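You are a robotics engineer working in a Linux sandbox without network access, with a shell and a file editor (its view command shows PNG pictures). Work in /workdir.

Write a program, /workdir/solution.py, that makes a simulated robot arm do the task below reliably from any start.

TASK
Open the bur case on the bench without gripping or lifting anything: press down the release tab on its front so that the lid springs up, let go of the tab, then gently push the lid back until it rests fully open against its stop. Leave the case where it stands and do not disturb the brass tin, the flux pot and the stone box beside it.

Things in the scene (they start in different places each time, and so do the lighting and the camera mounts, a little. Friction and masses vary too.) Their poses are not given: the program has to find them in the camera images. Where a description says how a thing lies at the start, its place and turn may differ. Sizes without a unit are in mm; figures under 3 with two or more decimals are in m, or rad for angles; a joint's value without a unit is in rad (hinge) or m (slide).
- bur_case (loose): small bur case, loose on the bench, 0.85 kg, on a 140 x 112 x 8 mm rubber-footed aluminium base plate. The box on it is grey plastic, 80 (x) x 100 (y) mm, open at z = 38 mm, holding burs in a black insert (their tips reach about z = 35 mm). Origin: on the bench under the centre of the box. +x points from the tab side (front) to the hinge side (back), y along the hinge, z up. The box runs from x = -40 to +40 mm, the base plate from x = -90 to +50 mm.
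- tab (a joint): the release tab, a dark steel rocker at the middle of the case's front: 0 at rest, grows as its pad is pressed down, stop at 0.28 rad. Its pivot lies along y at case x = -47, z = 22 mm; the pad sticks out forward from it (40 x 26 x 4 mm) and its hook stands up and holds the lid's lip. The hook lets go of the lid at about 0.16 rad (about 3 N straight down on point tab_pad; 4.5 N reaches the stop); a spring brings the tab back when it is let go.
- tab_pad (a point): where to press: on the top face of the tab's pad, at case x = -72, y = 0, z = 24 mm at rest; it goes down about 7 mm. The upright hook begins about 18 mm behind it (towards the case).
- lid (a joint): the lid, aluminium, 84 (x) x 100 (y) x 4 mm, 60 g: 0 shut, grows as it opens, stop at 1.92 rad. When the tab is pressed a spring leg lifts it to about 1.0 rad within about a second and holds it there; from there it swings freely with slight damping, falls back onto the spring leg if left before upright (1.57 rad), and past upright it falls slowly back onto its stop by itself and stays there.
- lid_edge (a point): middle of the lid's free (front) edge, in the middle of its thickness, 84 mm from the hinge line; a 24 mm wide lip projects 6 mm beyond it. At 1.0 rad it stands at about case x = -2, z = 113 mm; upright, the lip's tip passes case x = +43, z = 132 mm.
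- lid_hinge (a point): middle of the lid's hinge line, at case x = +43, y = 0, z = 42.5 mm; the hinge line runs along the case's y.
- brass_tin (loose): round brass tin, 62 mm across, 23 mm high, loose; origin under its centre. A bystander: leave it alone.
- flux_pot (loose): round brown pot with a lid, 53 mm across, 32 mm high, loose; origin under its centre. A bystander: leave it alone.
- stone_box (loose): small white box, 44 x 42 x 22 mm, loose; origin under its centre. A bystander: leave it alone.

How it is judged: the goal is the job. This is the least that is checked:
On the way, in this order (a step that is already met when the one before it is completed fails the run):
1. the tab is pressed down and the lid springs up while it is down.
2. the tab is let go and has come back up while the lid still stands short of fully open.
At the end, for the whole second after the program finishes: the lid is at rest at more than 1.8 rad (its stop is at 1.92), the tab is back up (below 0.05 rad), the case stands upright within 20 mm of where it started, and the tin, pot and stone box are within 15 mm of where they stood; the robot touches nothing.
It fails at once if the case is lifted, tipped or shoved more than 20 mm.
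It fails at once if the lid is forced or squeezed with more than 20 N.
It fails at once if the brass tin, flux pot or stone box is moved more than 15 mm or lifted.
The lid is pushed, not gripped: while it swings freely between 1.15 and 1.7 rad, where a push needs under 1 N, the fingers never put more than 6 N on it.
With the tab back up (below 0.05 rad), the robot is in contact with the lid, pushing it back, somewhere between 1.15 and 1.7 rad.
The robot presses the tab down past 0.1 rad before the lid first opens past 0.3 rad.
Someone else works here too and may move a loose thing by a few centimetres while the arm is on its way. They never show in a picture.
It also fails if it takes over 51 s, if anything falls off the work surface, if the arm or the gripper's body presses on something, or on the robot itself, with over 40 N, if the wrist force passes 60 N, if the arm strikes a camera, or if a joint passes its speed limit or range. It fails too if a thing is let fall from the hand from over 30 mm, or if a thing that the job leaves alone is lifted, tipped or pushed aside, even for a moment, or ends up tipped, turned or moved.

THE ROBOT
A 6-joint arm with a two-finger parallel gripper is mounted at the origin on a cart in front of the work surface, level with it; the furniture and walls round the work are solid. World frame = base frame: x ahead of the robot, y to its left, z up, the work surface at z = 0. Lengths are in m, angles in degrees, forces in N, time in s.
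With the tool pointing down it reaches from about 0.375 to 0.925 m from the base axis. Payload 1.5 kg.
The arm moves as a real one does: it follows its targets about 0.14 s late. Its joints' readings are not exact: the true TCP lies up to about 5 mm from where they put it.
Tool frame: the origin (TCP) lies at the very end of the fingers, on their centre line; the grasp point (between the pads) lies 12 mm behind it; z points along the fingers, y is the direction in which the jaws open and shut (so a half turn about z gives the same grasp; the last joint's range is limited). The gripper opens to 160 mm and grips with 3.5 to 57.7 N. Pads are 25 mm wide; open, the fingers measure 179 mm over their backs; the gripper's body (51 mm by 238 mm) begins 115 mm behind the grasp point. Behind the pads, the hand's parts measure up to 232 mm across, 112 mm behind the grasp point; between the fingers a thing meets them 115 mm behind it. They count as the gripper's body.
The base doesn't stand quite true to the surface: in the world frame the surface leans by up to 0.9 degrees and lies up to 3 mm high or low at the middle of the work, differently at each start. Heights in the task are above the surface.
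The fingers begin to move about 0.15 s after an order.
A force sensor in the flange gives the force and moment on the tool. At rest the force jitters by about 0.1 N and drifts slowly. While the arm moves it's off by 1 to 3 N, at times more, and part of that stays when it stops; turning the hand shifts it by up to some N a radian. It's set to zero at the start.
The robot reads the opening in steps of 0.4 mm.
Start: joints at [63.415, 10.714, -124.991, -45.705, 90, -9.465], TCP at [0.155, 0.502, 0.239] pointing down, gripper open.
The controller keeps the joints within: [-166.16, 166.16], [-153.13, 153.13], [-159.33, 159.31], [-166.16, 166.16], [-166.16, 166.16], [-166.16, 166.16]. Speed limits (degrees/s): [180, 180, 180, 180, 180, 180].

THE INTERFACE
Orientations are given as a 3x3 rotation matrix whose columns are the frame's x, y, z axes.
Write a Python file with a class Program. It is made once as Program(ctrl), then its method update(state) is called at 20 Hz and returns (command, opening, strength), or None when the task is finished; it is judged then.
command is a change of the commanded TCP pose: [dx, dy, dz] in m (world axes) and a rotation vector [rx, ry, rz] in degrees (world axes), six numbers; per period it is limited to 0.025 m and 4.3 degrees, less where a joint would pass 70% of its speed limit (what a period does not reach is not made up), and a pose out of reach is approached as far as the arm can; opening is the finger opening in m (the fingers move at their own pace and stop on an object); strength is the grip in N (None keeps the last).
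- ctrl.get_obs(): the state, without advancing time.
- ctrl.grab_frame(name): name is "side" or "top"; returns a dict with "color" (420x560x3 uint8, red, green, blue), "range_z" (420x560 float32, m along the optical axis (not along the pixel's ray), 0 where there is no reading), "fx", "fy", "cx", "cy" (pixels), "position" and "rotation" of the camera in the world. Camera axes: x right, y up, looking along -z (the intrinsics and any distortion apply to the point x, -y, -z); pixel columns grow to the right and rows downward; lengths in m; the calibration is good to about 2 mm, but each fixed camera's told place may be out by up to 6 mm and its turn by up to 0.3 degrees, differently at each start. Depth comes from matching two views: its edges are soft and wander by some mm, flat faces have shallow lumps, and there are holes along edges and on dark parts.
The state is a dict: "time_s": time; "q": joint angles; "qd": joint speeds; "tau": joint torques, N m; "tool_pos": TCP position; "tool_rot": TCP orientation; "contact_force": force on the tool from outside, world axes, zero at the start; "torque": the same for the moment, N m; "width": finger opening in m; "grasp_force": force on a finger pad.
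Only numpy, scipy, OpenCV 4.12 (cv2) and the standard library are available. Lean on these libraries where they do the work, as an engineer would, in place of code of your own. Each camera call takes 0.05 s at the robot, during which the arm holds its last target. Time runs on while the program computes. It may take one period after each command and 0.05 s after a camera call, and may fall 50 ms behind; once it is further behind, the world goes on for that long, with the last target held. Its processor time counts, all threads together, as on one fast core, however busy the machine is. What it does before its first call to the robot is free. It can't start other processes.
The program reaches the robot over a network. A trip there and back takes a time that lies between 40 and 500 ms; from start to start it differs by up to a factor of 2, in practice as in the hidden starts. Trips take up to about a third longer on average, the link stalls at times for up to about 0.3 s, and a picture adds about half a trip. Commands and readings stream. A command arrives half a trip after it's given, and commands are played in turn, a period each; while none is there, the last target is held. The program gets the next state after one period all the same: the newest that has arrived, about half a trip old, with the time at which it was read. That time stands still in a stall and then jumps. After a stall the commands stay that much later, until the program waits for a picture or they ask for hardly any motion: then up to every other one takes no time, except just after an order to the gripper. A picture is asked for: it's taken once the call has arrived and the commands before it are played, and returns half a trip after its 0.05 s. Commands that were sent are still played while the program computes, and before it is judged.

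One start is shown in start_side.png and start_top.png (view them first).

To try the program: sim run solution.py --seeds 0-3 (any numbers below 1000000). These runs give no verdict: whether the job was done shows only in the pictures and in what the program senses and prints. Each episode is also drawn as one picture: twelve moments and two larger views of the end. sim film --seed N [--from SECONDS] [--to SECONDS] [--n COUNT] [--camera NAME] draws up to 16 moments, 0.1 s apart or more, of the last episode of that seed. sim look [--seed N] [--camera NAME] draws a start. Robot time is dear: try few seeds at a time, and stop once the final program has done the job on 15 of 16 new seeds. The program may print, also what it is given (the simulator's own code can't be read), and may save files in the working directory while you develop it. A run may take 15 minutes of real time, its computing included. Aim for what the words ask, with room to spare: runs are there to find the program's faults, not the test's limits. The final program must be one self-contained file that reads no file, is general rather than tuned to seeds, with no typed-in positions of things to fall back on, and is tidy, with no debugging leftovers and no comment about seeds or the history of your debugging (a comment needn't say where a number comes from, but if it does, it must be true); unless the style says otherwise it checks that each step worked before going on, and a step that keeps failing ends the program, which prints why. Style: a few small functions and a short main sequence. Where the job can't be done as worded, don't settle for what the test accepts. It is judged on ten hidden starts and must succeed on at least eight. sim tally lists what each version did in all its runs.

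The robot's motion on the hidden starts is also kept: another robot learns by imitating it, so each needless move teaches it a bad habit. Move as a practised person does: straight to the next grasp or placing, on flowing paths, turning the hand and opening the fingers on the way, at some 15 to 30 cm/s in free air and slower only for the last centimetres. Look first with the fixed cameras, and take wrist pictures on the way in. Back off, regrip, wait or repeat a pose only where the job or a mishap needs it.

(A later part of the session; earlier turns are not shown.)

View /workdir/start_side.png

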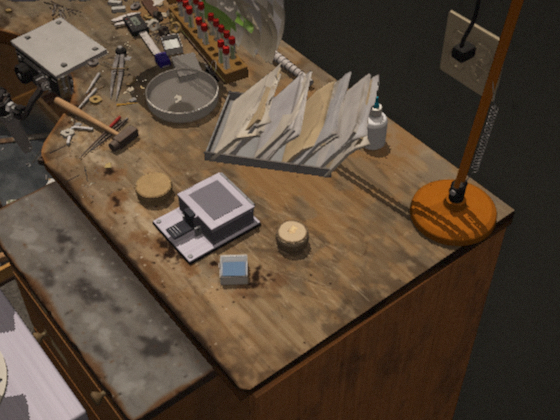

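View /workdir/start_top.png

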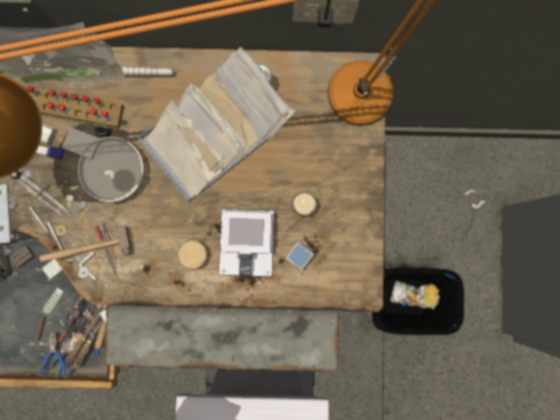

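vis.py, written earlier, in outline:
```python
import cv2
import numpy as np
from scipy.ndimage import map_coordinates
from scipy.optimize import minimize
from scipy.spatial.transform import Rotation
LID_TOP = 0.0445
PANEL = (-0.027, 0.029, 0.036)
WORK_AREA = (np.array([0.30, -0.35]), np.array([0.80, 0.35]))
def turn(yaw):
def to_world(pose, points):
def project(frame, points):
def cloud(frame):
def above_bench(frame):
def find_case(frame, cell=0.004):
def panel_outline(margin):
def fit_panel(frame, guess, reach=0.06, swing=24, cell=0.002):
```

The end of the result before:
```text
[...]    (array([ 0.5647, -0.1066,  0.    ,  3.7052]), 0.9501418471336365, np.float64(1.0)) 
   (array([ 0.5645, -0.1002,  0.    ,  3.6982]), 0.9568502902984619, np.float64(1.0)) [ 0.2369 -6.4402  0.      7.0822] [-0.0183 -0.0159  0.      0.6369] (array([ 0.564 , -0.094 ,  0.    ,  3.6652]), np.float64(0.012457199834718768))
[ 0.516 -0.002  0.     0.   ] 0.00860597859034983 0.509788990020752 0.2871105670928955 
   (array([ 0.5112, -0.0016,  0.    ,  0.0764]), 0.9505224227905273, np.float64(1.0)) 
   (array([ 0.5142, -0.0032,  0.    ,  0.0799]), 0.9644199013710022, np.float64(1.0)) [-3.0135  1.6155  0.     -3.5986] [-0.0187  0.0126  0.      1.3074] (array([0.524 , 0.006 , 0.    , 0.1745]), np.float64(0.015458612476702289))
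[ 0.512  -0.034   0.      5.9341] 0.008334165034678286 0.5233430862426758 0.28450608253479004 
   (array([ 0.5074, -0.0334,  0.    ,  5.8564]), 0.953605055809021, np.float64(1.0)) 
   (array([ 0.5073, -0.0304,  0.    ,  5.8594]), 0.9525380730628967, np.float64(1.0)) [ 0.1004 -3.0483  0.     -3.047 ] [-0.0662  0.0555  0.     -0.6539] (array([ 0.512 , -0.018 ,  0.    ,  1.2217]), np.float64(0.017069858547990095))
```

```bash
cd /workdir; cat vis.py > ex.py; cat >> ex.py <<'E'

import pickle,time
class Program:
    def __init__(s,c):
        s.c=c; s.st=c.get_obs(); s.p=s.st['tool_pos'].copy(); s.R=Rotation.from_matrix(s.st['tool_rot']); s.g=s.main(); s.log=[]; s.fr=[]
    def update(s,st):
        s.st=st; r=next(s.g,None); s.log.append((st,s.p.copy()))
        if r is None: pickle.dump((s.log,s.fr,s.pose),open('/workdir/data/e%d.pkl'%time.time_ns(),'wb'))
        return r
    def cmd(s,p,R=None):
        R=s.R if R is None else R
        c=np.r_[p-s.p,(R*s.R.inv()).as_rotvec(degrees=True)]; s.p=np.array(p); s.R=R
        return c,0.0,10.
    def go(s,pts,T,R=None):
        from scipy.interpolate import BPoly
        b=BPoly(np.array([s.p,*pts])[:,None,:],[0,1]); R0=s.R; rv=np.zeros(3) if R is None else (R*R0.inv()).as_rotvec()
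        n=int(T*20)
        for i in range(1,n+1):
            u=(1-np.cos(np.pi*i/n))/2
            yield s.cmd(b(u),Rotation.from_rotvec(rv*u)*R0)
    def wait(s,n):
        for i in range(n): yield s.cmd(s.p)
    def snap(s):
        f={n:s.c.grab_frame(n) for n in('side','top')}; f['obs']=s.c.get_obs(); f['p']=s.p; s.fr.append(f); print('snap',f['obs']['time_s'],f['obs']['tool_pos']-s.p); return f
    def main(s):
        f=s.snap(); p,_=find_case(f['top']); p=(fit_panel(f['top'],p)[0]+fit_panel(f['side'],p)[0])/2; print(p); s.pose=p
        cand=[Rotation.from_euler('z',p[3]+k*np.pi)*Rotation.from_euler('x',np.pi) for k in(0,1)]
        R=min(cand,key=lambda r:(r*s.R.inv()).magnitude())
        h=to_world(p,[-.08,0,.075])
        yield from s.go([[.4,.35,.22],h+[0,0,.1],h],4,R); yield from s.wait(10)
        f=s.snap(); r=fit_panel(f['side'],p); print(r); 
        d=r[0]-fit_panel(s.fr[0]['side'],p)[0]; print('moved',d); p=p+d; s.pose=p
        yield from s.go([to_world(p,[-.08,0,.075]),to_world(p,[-.08,0,.04])],1); yield from s.wait(10)
        f=s.snap(); f0=s.st['contact_force'][2]
        while s.st['contact_force'][2]-f0<8 and s.p[2]>0.004: yield s.cmd(s.p-[0,0,.0002])
        yield from s.wait(20); s.snap()
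        yield from s.go([to_world(p,[-.08,0,.1])],1.5); yield from s.wait(20); s.snap()
        yield from s.go([to_world(p,[-.03,0,.1])],1)
        yield from s.go([to_world(p,[0,0,.1]),to_world(p,[0.02,0,.115]),to_world(p,[.042,0,.115])],3); yield from s.wait(20); s.snap()
        yield from s.go([to_world(p,[0,0,.18])],1); yield from s.wait(20); s.snap()
E
sim run ex.py --seeds 4; ls pics
```

```text
seed 4: ran (27.75 s, 1.43 s of it while the program computed)
  peaks (forces smoothed over 0.04 s; joint_speed as a share of its limit): {'wrist_N': 17.05, 'joint_speed': 0.21}
  printed:
    snap 0.2583 [-1.19241064e-05 -8.00193318e-06  4.97959944e-05]
    [ 0.51268494 -0.00246697  0.          0.07389562]
    snap 5.9667 [0.00278316 0.0052735  0.00494046]
    (array([ 0.51413106, -0.00352005,  0.        ,  0.07051213]), 0.6358018517494202, np.float64(0.75))
    moved [-3.84846149e-05 -1.56821981e-04  0.00000000e+00 -3.35403697e-03]
    snap 8.1583 [0.00283579 0.00510564 0.0050719 ]
    snap 15.8333 [0.00310193 0.00520701 0.00583385]
    snap 18.6417 [0.00267327 0.00526528 0.00482212]
    snap 23.9583 [0.00268668 0.0052292  0.00484316]
    snap 26.2667 [0.00262892 0.00524083 0.00478432]
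seed 4 drawn, picture: /workdir/pics/film_7_4.png
1 run
film_7_4.png
look_1.png
part_0_0.png
```

View /workdir/pics/film_7_4.png

```bash
cd /workdir; cat > t2.py <<'E'
from vis import *
import glob,pickle
np.set_printoptions(precision=4,suppress=True,linewidth=160)
log,fr,pose=pickle.load(open(sorted(glob.glob('data/e*.pkl'))[-1],'rb'))
for i,(s,p) in enumerate(log):
    if i%4==0 or 165<i<260 and i%2==0: print(i,'%.2f'%s['time_s'],(p*1000).round(1),(s['tool_pos']*1000).round(1),s['contact_force'].round(2),round(s['width'],4))
rows=[]
for cam in('side','top'):
  row=[]
  for f in fr[1:]:
    c=project(f[cam],to_world(pose,[-.04,0,.1])).astype(int); im=f[cam]['color'][c[1]-90:c[1]+90,c[0]-80:c[0]+80,::-1]
    im=cv2.resize(im,None,fx=4,fy=4,interpolation=cv2.INTER_CUBIC)
    t=(project(f[cam],f['obs']['tool_pos'])-c+[80,90]+.5)*4; cv2.circle(im,tuple(t.astype(int)),3,(0,0,255),-1); row.append(im)
  cv2.imwrite(cam+'.png',np.vstack([np.hstack(row[:3]),np.hstack(row[3:])]))
E
python3 t2.py
```

View /workdir/side.png

View /workdir/top.png

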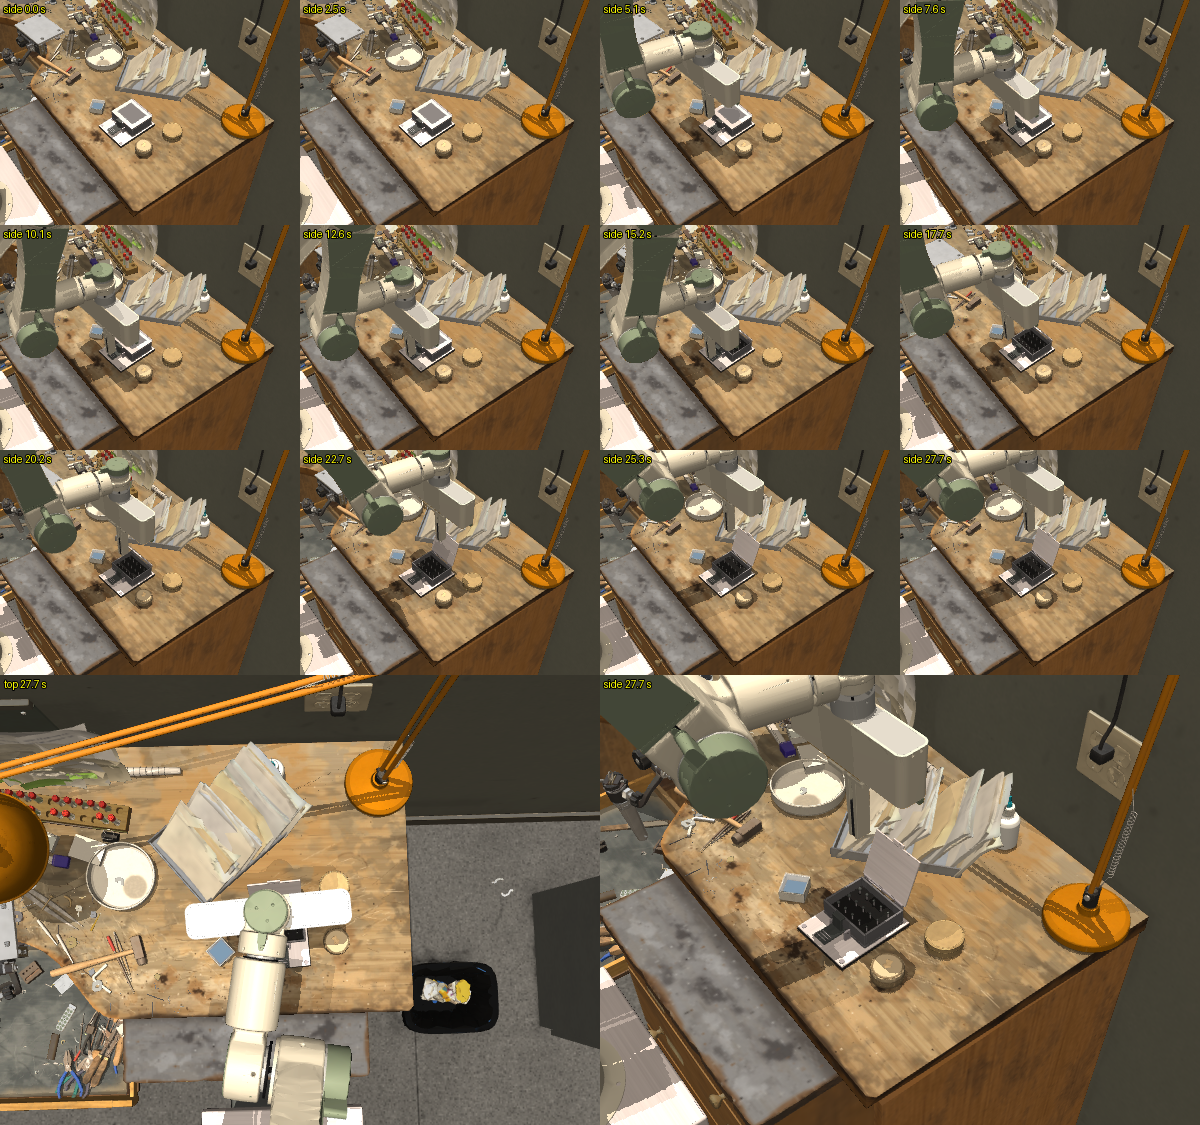

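```text
0 0.00 [152.1 496.3 233.7] [151.9 496.5 233.7] [0. 0. 0.] 0.1599
4 1.37 [158.9 492.2 233.3] [151.8 496.5 233.7] [ 0.45  0.11 -0.27] 0.1599
8 1.56 [174.2 482.3 232.3] [155.6 497.7 236.1] [-0.49 -0.17 -0.46] 0.1329
12 1.76 [196.7 466.  230.7] [167.9 493.4 237.7] [ 0.36 -0.48 -0.71] 0.0927
16 1.97 [224.5 442.7 228.2] [187.9 479.7 236.3] [0.16 1.36 0.05] 0.0504
20 2.16 [255.5 411.9 224.6] [212.2 461.  234.5] [-1.56  1.81  0.77] 0.0113
24 2.36 [287.4 373.7 219.7] [241.7 434.4 231.7] [ 0.41  0.52 -0.47] 0.0004
28 2.56 [318.2 329.  213.2] [273.4 400.3 227.7] [-0.1   0.99 -0.58] 0.0004
32 2.76 [346.2 279.6 205.1] [305.1 359.2 222.4] [-1.08  2.43  1.42] 0.0004
36 2.97 [370.3 227.8 195.2] [336.1 310.2 215.1] [-1.07  6.74  0.12] 0.0004
40 3.16 [389.9 176.5 183.7] [361.5 261.5 207.2] [-0.25  2.72  1.03] 0.0004
44 3.35 [405.  128.6 170.6] [383.2 211.7 197.4] [1.63 5.18 0.94] 0.0004
48 3.56 [416.   86.6 156.3] [401.8 159.3 184.7] [0.6  3.94 0.78] 0.0004
52 3.76 [423.4  52.4 141.3] [415.2 113.6 171. ] [-0.44  5.35  0.3 ] 0.0004
56 3.97 [428.1  26.7 126.3] [425.   73.3 155.7] [-0.34  3.14 -1.39] 0.0004
60 3.97 [430.7   9.3 112. ] [425.   73.3 155.7] [-0.34  3.14 -1.39] 0.0004
64 4.36 [432.1  -1.1  99.1] [432.8  34.  134.8] [-0.19  6.78  0.62] 0.0004
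68 4.56 [432.7  -6.2  88.4] [434.5  17.3 120.4] [-0.35  7.38 -1.2 ] 0.0004
72 4.76 [432.9  -8.   80.6] [436.2   5.5 106.9] [0.74 4.78 0.83] 0.0004
76 4.96 [432.9  -8.4  76. ] [436.4  -0.3  95.4] [-0.59  5.88  0.1 ] 0.0004
80 5.17 [432.9  -8.4  75. ] [436.   -2.5  86.5] [ 1.09  6.81 -0.64] 0.0004
84 5.37 [432.9  -8.4  75. ] [435.8  -3.   81.5] [-0.11  6.9  -0.2 ] 0.0004
88 5.57 [432.9  -8.4  75. ] [435.8  -3.1  80.1] [0.71 6.8  0.37] 0.0004
92 6.45 [432.9  -8.4  74.9] [435.6  -3.1  79.8] [0.7  6.56 0.04] 0.0004
96 6.64 [432.9  -8.3  72.4] [435.6  -3.1  79.8] [0.52 6.43 0.16] 0.0004
100 6.85 [432.9  -8.3  63.3] [435.9  -3.2  78.3] [0.8  6.57 0.37] 0.0004
104 7.04 [432.8  -8.3  49.5] [436.   -3.2  71.4] [0.27 6.4  0.81] 0.0004
108 7.25 [432.8  -8.3  40.4] [435.2  -3.1  57.2] [ 0.63  6.57 -0.11] 0.0004
112 7.43 [432.8  -8.3  40. ] [434.4  -2.9  46.8] [ 0.28  6.58 -0.53] 0.0004
116 7.64 [432.8  -8.3  40. ] [435.5  -3.1  44.9] [ 0.01  6.99 -0.12] 0.0004
120 7.83 [432.8  -8.3  39.8] [435.6  -3.1  45. ] [ 0.61  6.38 -0.92] 0.0004
124 8.37 [432.8  -8.3  39. ] [435.6  -3.1  44.9] [ 0.57  7.06 -0.78] 0.0004
128 8.57 [432.8  -8.3  38.2] [435.6  -3.1  44.1] [ 0.39  6.68 -0.86] 0.0004
132 8.77 [432.8  -8.3  37.4] [435.5  -3.1  43.2] [ 0.62  6.32 -0.45] 0.0004
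136 8.97 [432.8  -8.3  36.6] [435.6  -3.1  42.5] [0.96 5.7  0.06] 0.0004
140 9.17 [432.8  -8.3  35.8] [435.6  -3.1  41.7] [0.34 6.14 0.88] 0.0004
144 9.36 [432.8  -8.3  35. ] [435.5  -3.1  40.9] [0.56 6.08 0.66] 0.0004
148 9.56 [432.8  -8.3  34.2] [435.6  -3.   40.1] [0.36 5.94 0.76] 0.0004
152 9.76 [432.8  -8.3  33.4] [435.5  -3.   39.3] [0.7  5.81 0.17] 0.0004
156 9.96 [432.8  -8.3  32.6] [435.5  -3.   38.5] [0.74 5.74 0.39] 0.0004
160 10.16 [432.8  -8.3  31.8] [435.5  -3.   37.7] [0.41 6.35 0.28] 0.0004
164 10.35 [432.8  -8.3  31. ] [435.6  -3.   36.9] [0.33 6.45 0.07] 0.0004
166 10.47 [432.8  -8.3  30.6] [435.5  -3.   36.5] [-0.08  6.05  0.74] 0.0004
168 10.57 [432.8  -8.3  30.2] [435.5  -3.   36.1] [0.35 6.55 0.53] 0.0004
170 10.67 [432.8  -8.3  29.8] [435.5  -3.   35.7] [0.2  6.36 0.45] 0.0004
172 10.77 [432.8  -8.3  29.4] [435.5  -3.   35.3] [-0.12  6.26  0.12] 0.0004
174 10.87 [432.8  -8.3  29. ] [435.5  -3.   34.9] [-0.29  6.63  0.53] 0.0004
176 10.97 [432.8  -8.3  28.6] [435.5  -3.   34.5] [0.49 6.81 0.54] 0.0004
178 11.05 [432.8  -8.3  28.2] [435.5  -3.   34.1] [0.2  6.89 0.61] 0.0004
180 11.16 [432.8  -8.3  27.8] [435.6  -3.   33.7] [0.19 6.68 0.58] 0.0004
182 11.26 [432.8  -8.3  27.4] [435.5  -3.   33.3] [-0.01  6.87  0.74] 0.0004
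184 11.36 [432.8  -8.3  27. ] [435.5  -3.   32.9] [-0.14  6.65  0.52] 0.0004
186 11.47 [432.8  -8.3  26.6] [435.5  -3.   32.5] [0.15 6.68 0.89] 0.0004
188 11.56 [432.8  -8.3  26.2] [435.5  -3.   32.1] [-0.04  6.77  0.39] 0.0004
190 11.67 [432.8  -8.3  25.8] [435.5  -3.   31.7] [ 0.69  7.15 -0.07] 0.0004
192 11.77 [432.8  -8.3  25.4] [435.5  -3.   31.3] [0.8  6.58 0.13] 0.0004
194 11.86 [432.8  -8.3  25. ] [435.5  -3.   30.9] [0.85 6.59 0.35] 0.0004
196 11.96 [432.8  -8.3  24.6] [435.5  -3.   30.5] [0.68 6.58 0.63] 0.0004
198 12.05 [432.8  -8.3  24.2] [435.5  -3.   30.1] [0.83 6.34 0.36] 0.0004
200 12.16 [432.8  -8.3  23.8] [435.5  -3.   29.7] [0.92 6.91 0.3 ] 0.0004
202 12.26 [432.8  -8.3  23.4] [435.5  -3.   29.3] [1.07 7.4  0.09] 0.0004
204 12.30 [432.8  -8.3  23. ] [435.5  -3.   29.1] [ 0.85  6.51 -0.04] 0.0004
206 12.47 [432.8  -8.3  22.6] [435.5  -3.   28.5] [0.74 6.84 0.35] 0.0004
208 12.57 [432.8  -8.3  22.2] [435.5  -3.   28.2] [0.59 6.8  0.32] 0.0004
210 12.66 [432.8  -8.3  21.8] [435.6  -3.   27.9] [0.74 7.12 0.39] 0.0004
212 12.77 [432.8  -8.3  21.4] [435.5  -3.   27.4] [0.74 6.65 0.54] 0.0004
214 12.86 [432.8  -8.3  21. ] [435.6  -3.   27.1] [0.37 6.63 0.9 ] 0.0004
216 12.97 [432.8  -8.3  20.6] [435.5  -3.   26.7] [-0.06  6.53  1.69] 0.0004
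218 13.04 [432.8  -8.3  20.2] [435.5  -3.   26.4] [0.07 6.42 1.48] 0.0004
220 13.16 [432.8  -8.3  19.8] [435.5  -3.   25.9] [-0.09  6.7   1.58] 0.0004
222 13.27 [432.8  -8.3  19.4] [435.5  -3.   25.5] [-0.98  7.02  3.65] 0.0004
224 13.37 [432.8  -8.3  19. ] [435.5  -3.   25.1] [-1.09  7.37  3.56] 0.0004
226 13.46 [432.8  -8.3  18.6] [435.5  -3.   24.7] [-1.12  7.16  3.48] 0.0004
228 13.56 [432.8  -8.3  18.2] [435.5  -3.   24.3] [-1.25  6.85  3.51] 0.0004
230 13.67 [432.8  -8.3  17.8] [435.5  -3.   23.9] [-1.47  7.32  4.27] 0.0004
232 13.77 [432.8  -8.3  17.4] [435.5  -3.   23.5] [-1.7   6.89  3.43] 0.0004
234 13.87 [432.8  -8.3  17. ] [435.5  -3.   23.1] [-1.26  6.79  3.75] 0.0004
236 13.96 [432.8  -8.3  16.6] [435.6  -3.   22.7] [-1.45  6.99  4.39] 0.0004
238 14.07 [432.8  -8.3  16.2] [435.6  -3.   22.3] [-1.07  6.73  4.83] 0.0004
240 14.16 [432.8  -8.3  15.8] [435.6  -3.   22. ] [-1.11  6.75  5.01] 0.0004
242 14.25 [432.8  -8.3  15.4] [435.7  -3.   21.6] [-1.19  6.84  4.86] 0.0004
244 14.37 [432.8  -8.3  15. ] [435.7  -3.   21.2] [-1.31  6.81  5.61] 0.0004
246 14.47 [432.8  -8.3  14.6] [435.8  -3.   20.8] [-1.89  6.84  6.95] 0.0004
248 14.56 [432.8  -8.3  14.6] [435.9  -3.   20.7] [-3.08  7.24  9.83] 0.0004
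250 14.66 [432.8  -8.3  14.6] [435.9  -3.1  20.6] [-4.67  7.52 13.02] 0.0004
252 14.76 [432.8  -8.3  14.6] [435.9  -3.1  20.5] [-5.94  7.43 15.61] 0.0004
254 14.86 [432.8  -8.3  14.6] [435.9  -3.1  20.4] [-6.51  7.7  16.01] 0.0004
256 14.96 [432.8  -8.3  14.6] [435.9  -3.1  20.4] [-6.54  7.51 16.01] 0.0004
258 15.06 [432.8  -8.3  14.6] [435.9  -3.1  20.4] [-6.61  7.71 15.89] 0.0004
260 15.16 [432.8  -8.3  14.6] [435.9  -3.1  20.4] [-6.52  7.58 15.63] 0.0004
264 15.36 [432.8  -8.3  14.6] [436.   -3.1  20.4] [-6.48  7.58 15.77] 0.0004
268 15.88 [432.8  -8.3  15.5] [436.   -3.1  20.4] [-6.47  7.66 15.94] 0.0004
272 16.08 [432.8  -8.3  22.8] [435.9  -3.1  20.5] [-5.59  7.39 13.  ] 0.0004
276 16.27 [432.8  -8.3  36. ] [435.6  -3.   22.2] [-2.42  6.12  3.  ] 0.0004
280 16.48 [432.8  -8.3  52.8] [435.7  -2.9  32.9] [-0.28  6.64  0.65] 0.0004
284 16.68 [432.8  -8.3  70.5] [435.7  -2.9  47.8] [ 0.84  4.8  -0.54] 0.0004
288 16.88 [432.8  -8.3  85.9] [435.6  -2.9  66.3] [-0.23  7.24 -0.59] 0.0004
292 17.07 [432.8  -8.3  96.3] [434.7  -2.7  82.5] [0.97 7.   0.16] 0.0004
296 17.27 [432.8  -8.3 100. ] [434.4  -2.6  96.1] [ 0.34  5.82 -0.39] 0.0004
300 17.46 [432.8  -8.3 100. ] [435.1  -2.8 103.2] [ 0.9   5.54 -0.48] 0.0004
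304 17.67 [432.8  -8.3 100. ] [435.1  -2.8 104.4] [ 1.23  7.01 -0.73] 0.0004
308 17.88 [432.8  -8.3 100. ] [435.2  -2.9 104.4] [ 0.8   6.93 -0.49] 0.0004
312 18.07 [432.8  -8.3 100. ] [435.4  -3.  104.6] [ 0.64  6.61 -0.32] 0.0004
316 18.27 [432.8  -8.3 100. ] [435.5  -3.  104.8] [ 0.77  6.22 -0.41] 0.0004
320 18.79 [437.6  -7.9 100. ] [435.5  -3.  104.8] [ 0.6   6.37 -0.44] 0.0004
324 18.98 [450.1  -7.  100. ] [438.6  -3.2 105. ] [ 0.03  5.75 -0.25] 0.0004
328 19.18 [465.5  -6.  100. ] [449.1  -2.3 105.1] [ 0.45  7.22 -0.84] 0.0004
332 19.39 [478.   -5.1 100. ] [464.8  -1.  104.9] [-0.36  6.67  0.41] 0.0004
336 19.59 [482.7  -4.7 100. ] [477.9  -0.  104.8] [ 0.12  6.39 -0.26] 0.0004
340 19.78 [483.7  -4.7 100. ] [484.4   0.5 104.7] [-0.43  6.9  -0.25] 0.0004
344 19.98 [486.5  -4.5 100.1] [485.5   0.6 104.6] [-0.18  6.78 -0.23] 0.0004
348 20.19 [491.   -4.2 100.4] [488.3   0.7 104.8] [-0.24  6.42  0.01] 0.0004
352 20.39 [496.8  -3.7 101.1] [492.4   1.  105. ] [ 0.55  6.72 -0.18] 0.0004
356 20.58 [503.5  -3.3 102.3] [497.6   1.3 105.6] [-0.76  5.27  0.21] 0.0004
360 20.78 [510.7  -2.8 104.1] [504.    1.8 106.7] [-0.87  5.95  0.09] 0.0004
364 20.99 [518.   -2.2 106.3] [511.2   2.3 108.3] [-0.57  6.84  0.  ] 0.0004
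368 21.19 [525.2  -1.7 108.7] [518.4   2.9 110.2] [-0.1   6.62  0.01] 0.0004
372 21.38 [532.   -1.3 110.9] [525.2   3.4 112.2] [ 0.15  6.33 -0.32] 0.0004
376 21.58 [538.3  -0.8 112.7] [532.2   3.9 114.5] [-1.47  6.93  0.64] 0.0004
380 21.78 [543.8  -0.4 113.9] [538.8   4.3 116.9] [-0.35  6.37 -0.09] 0.0004
384 21.98 [548.3  -0.1 114.6] [544.9   4.7 118.9] [0.2  6.88 0.58] 0.0004
388 22.18 [551.7   0.1 114.9] [549.5   5.  119.3] [ 0.28  6.99 -0.37] 0.0004
392 22.38 [553.8   0.3 115. ] [553.1   5.3 119.6] [ 0.61  6.7  -0.16] 0.0004
396 22.59 [554.5   0.3 115. ] [555.9   5.5 119.7] [ 0.09  6.17 -0.58] 0.0004
400 22.79 [554.5   0.3 115. ] [557.    5.6 119.8] [ 0.07  6.57 -0.3 ] 0.0004
404 22.98 [554.5   0.3 115. ] [557.1   5.6 119.8] [ 0.3   6.09 -0.59] 0.0004
408 23.18 [554.5   0.3 115. ] [557.2   5.6 119.8] [ 0.2   6.23 -0.32] 0.0004
412 23.39 [554.5   0.3 115. ] [557.2   5.6 119.8] [ 0.11  6.06 -0.09] 0.0004
416 23.58 [554.5   0.3 115. ] [557.2   5.6 119.8] [-0.01  6.05  0.04] 0.0004
420 24.08 [550.5   0.1 121.2] [557.2   5.6 119.8] [-0.08  6.19 -0.17] 0.0004
424 24.30 [540.1  -0.7 137.5] [555.    5.9 122.8] [ 1.01  6.41 -0.88] 0.0004
428 24.51 [527.1  -1.6 157.5] [545.5   5.4 138.1] [ 0.29  7.36 -1.31] 0.0004
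432 24.71 [516.6  -2.3 173.8] [533.2   4.3 158.3] [ 0.63  7.57 -0.47] 0.0004
436 24.91 [512.6  -2.6 180. ] [522.1   3.5 176.5] [-0.18  5.72 -1.04] 0.0004
440 25.10 [512.6  -2.6 180. ] [516.5   2.8 184.7] [ 0.95  5.83 -0.27] 0.0004
444 25.29 [512.6  -2.6 180. ] [515.1   2.6 184.5] [ 0.31  6.36 -0.35] 0.0004
448 25.50 [512.6  -2.6 180. ] [515.2   2.6 184.5] [ 0.4   5.97 -0.54] 0.0004
452 25.70 [512.6  -2.6 180. ] [515.2   2.6 184.5] [ 0.76  6.38 -0.38] 0.0004
456 25.91 [512.6  -2.6 180. ] [515.2   2.6 184.6] [ 0.78  6.62 -0.16] 0.0004
```

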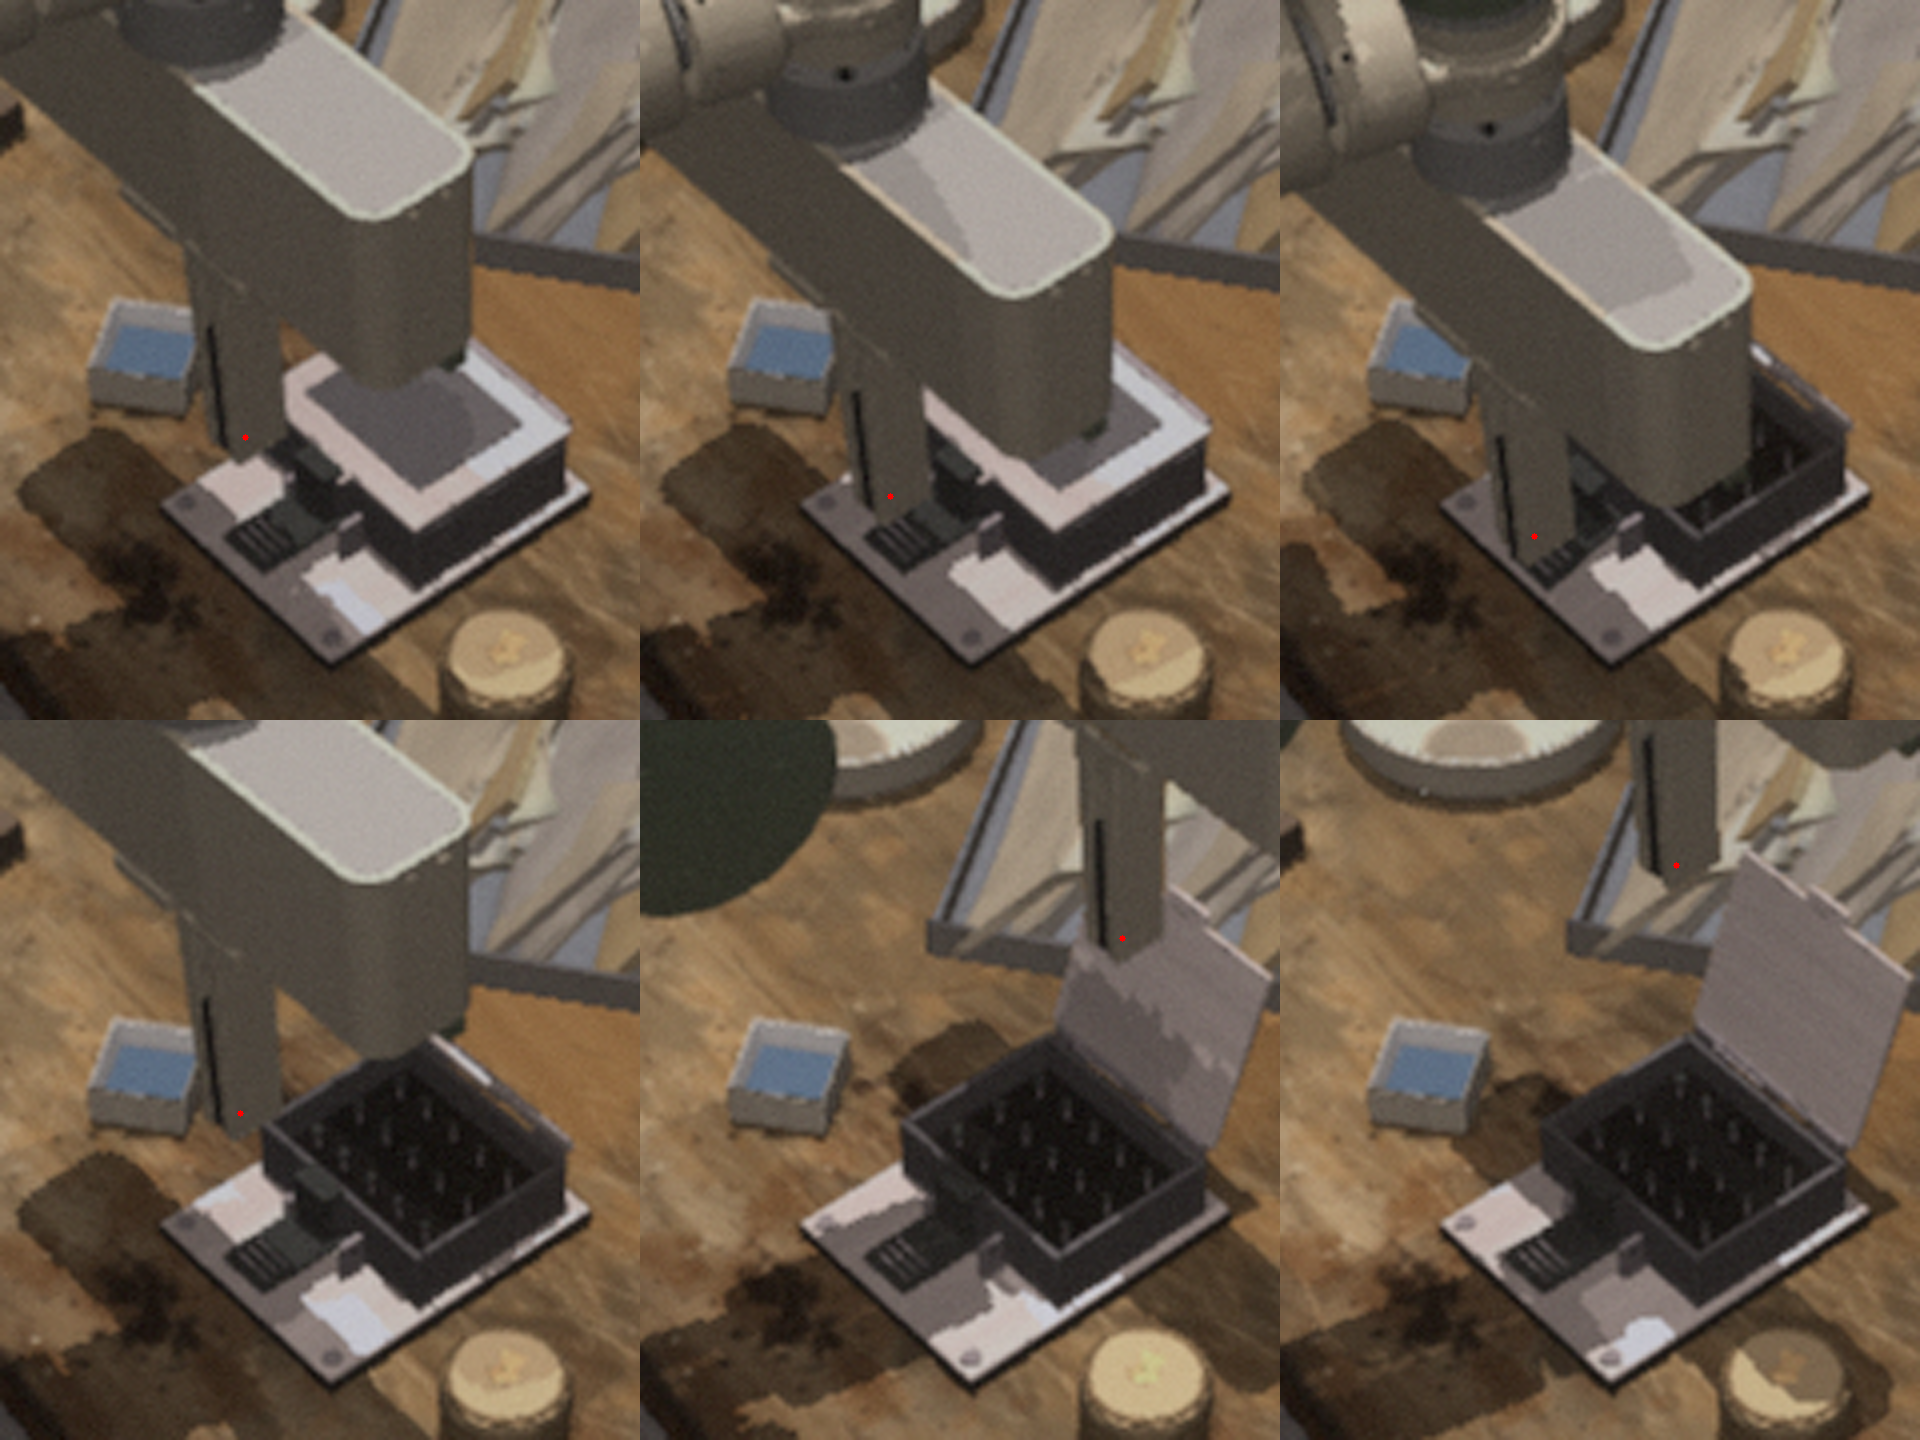

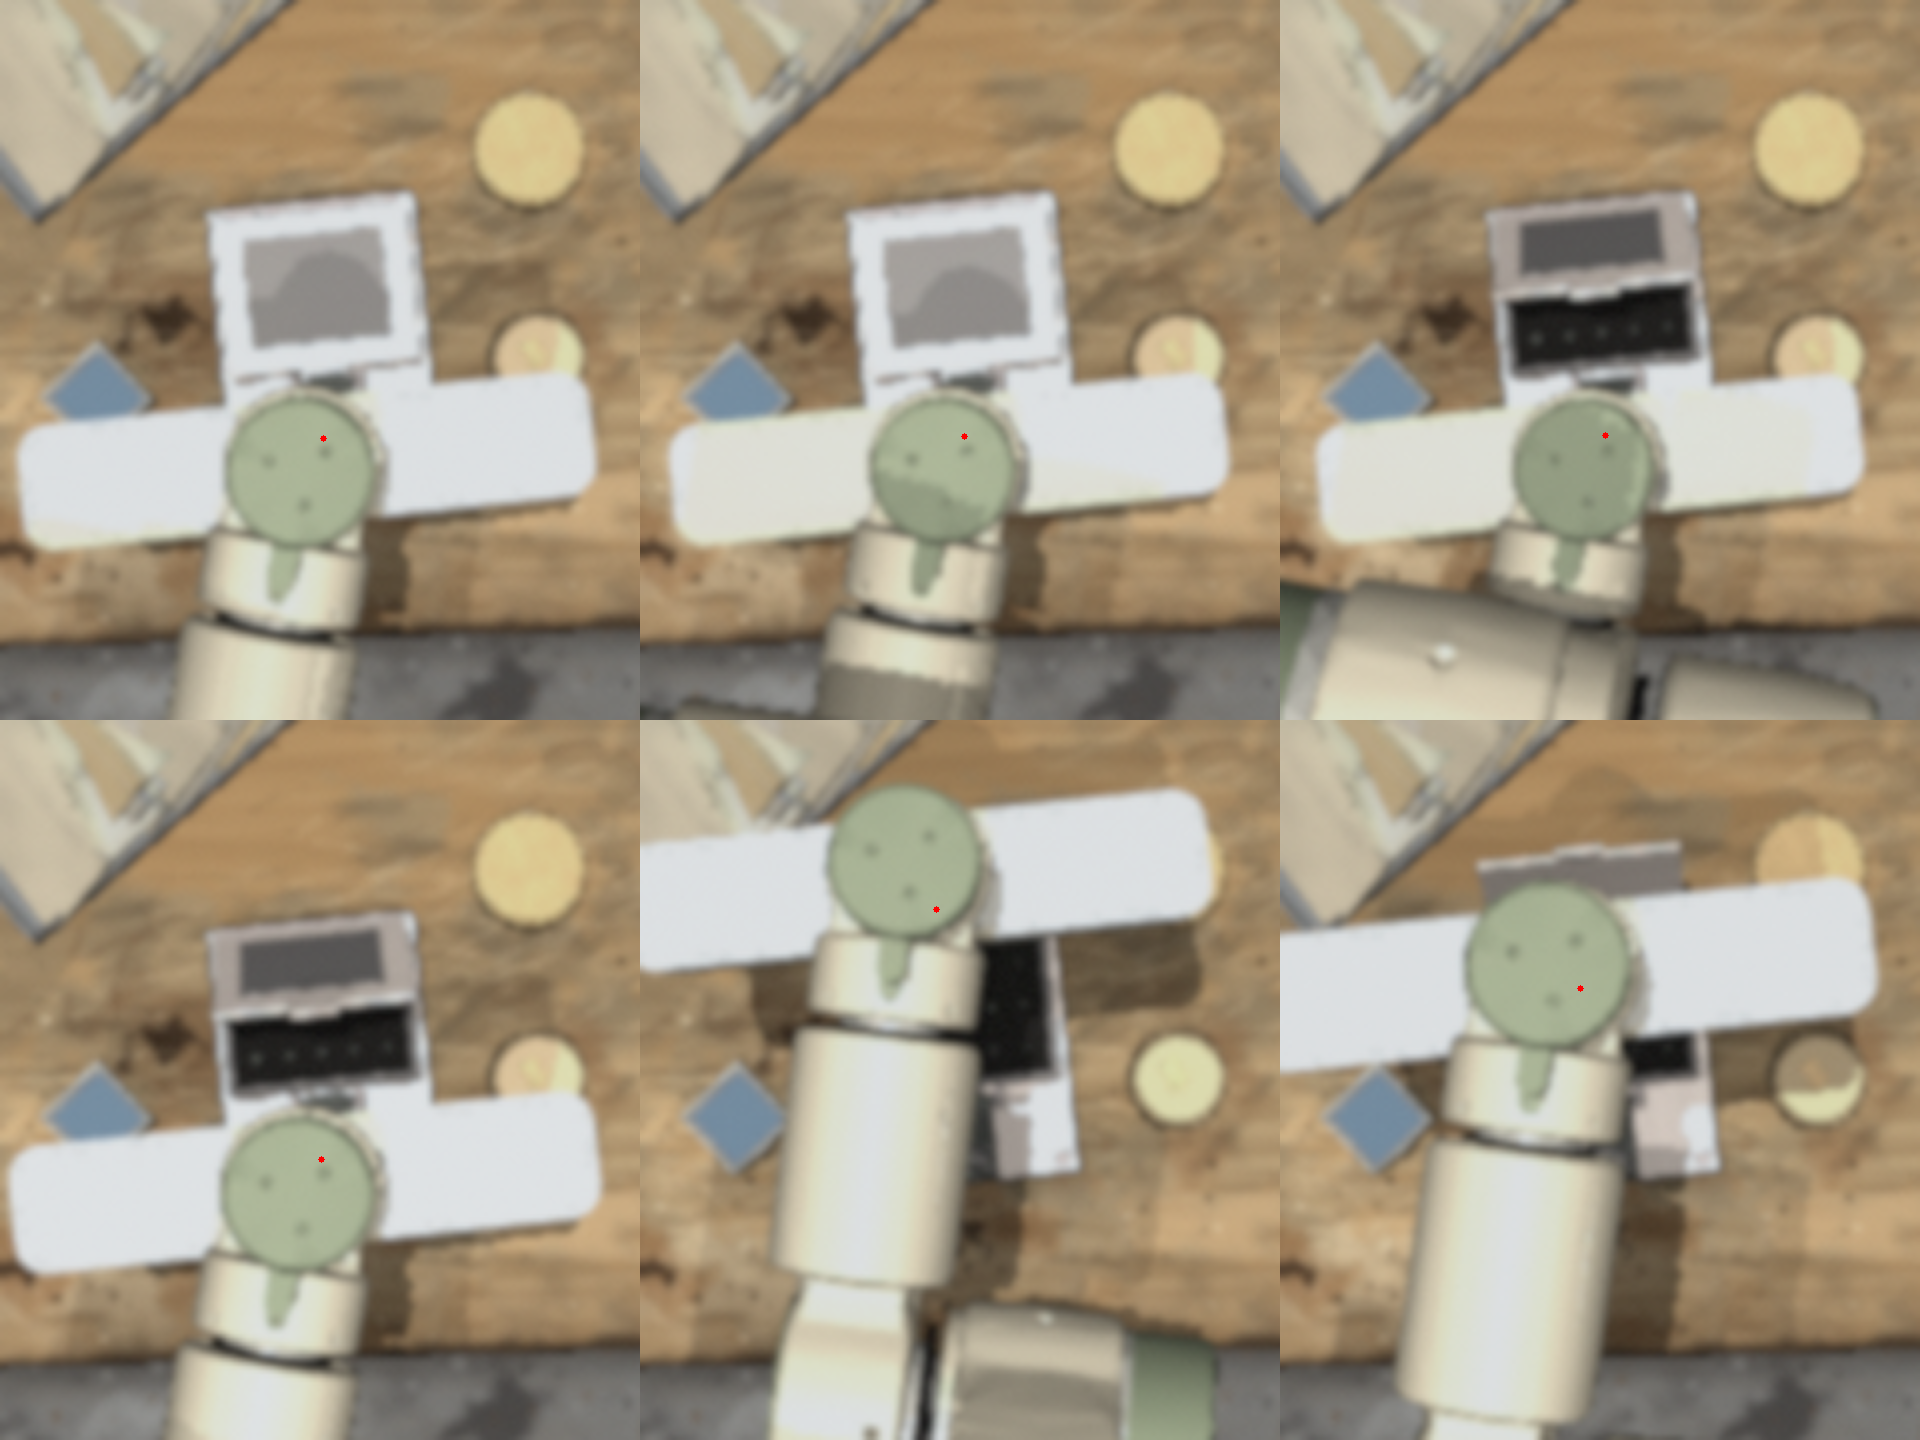

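```bash
cd /workdir; cat > t3.py <<'E'
from vis import *
import glob,pickle
np.set_printoptions(precision=4,suppress=True,linewidth=160)
log,fr,pose=pickle.load(open(sorted(glob.glob('data/e*.pkl'))[-1],'rb'))
row=[]
for f in fr[1:]:
    o=f['obs']
    for cam in('top','side'):
        P=(cloud(f[cam])-o['tool_pos'])@o['tool_rot']; k=(abs(P[...,0])<.012)&(abs(P[...,1])>.06)&(abs(P[...,1])<.1)&(P[...,2]<-.15)
        print(cam,np.median(P[k][:,2]),end=' ')
    print()
    g=np.mgrid[-.05:.05:.0005,-.14:.14:.0005]
    W=np.stack([g[0],g[1],0*g[0]-.2],-1)@o['tool_rot'].T+o['tool_pos']
    row.append(np.hstack([cv2.remap(f[c]['color'][...,::-1].copy(),project(f[c],W).astype(np.float32),None,cv2.INTER_CUBIC) for c in('top','side')]))
cv2.imwrite('o.png',np.vstack(row))
E
python3 t3.py; sim film --seed 4 --from 21.2 --to 24.2 --n 16 --camera side
```

View /workdir/o.png

```text
top -0.21128050888925043 side -0.2158641905372274 
top -0.21158445539633722 side -0.21617017501846023 
top -0.21109290430353359 side -0.21398490944346552 
top -0.21225258718398876 side -0.21783559678423445 
top -0.21113944645717914 side -0.21234475866662922 
top -0.21261923003077948 side -0.21510318771344555 
picture: /workdir/pics/part_1_4.png
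```

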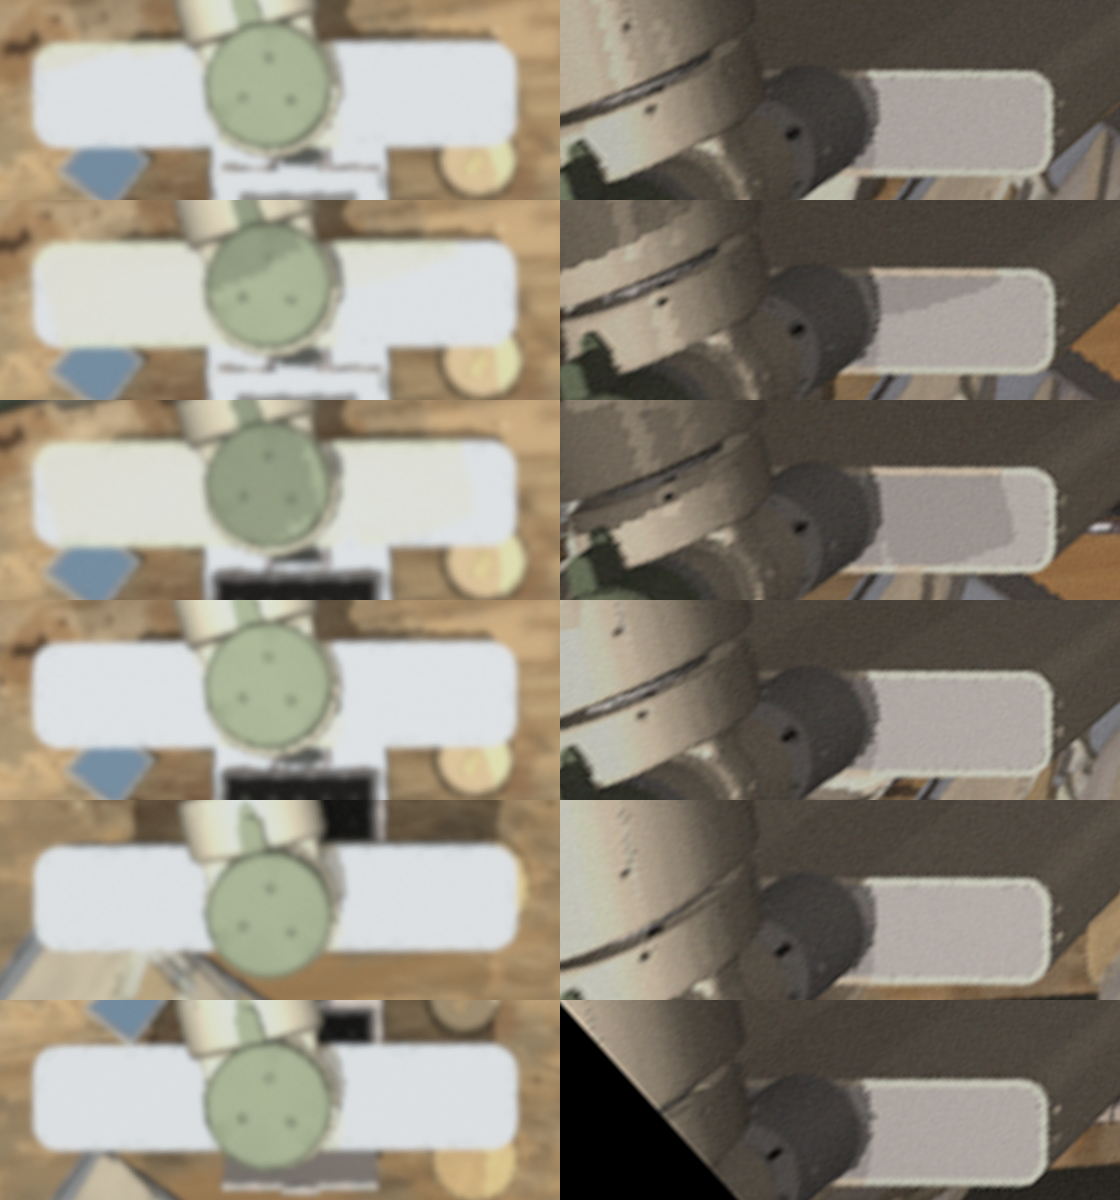

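View /workdir/pics/part_1_4.png

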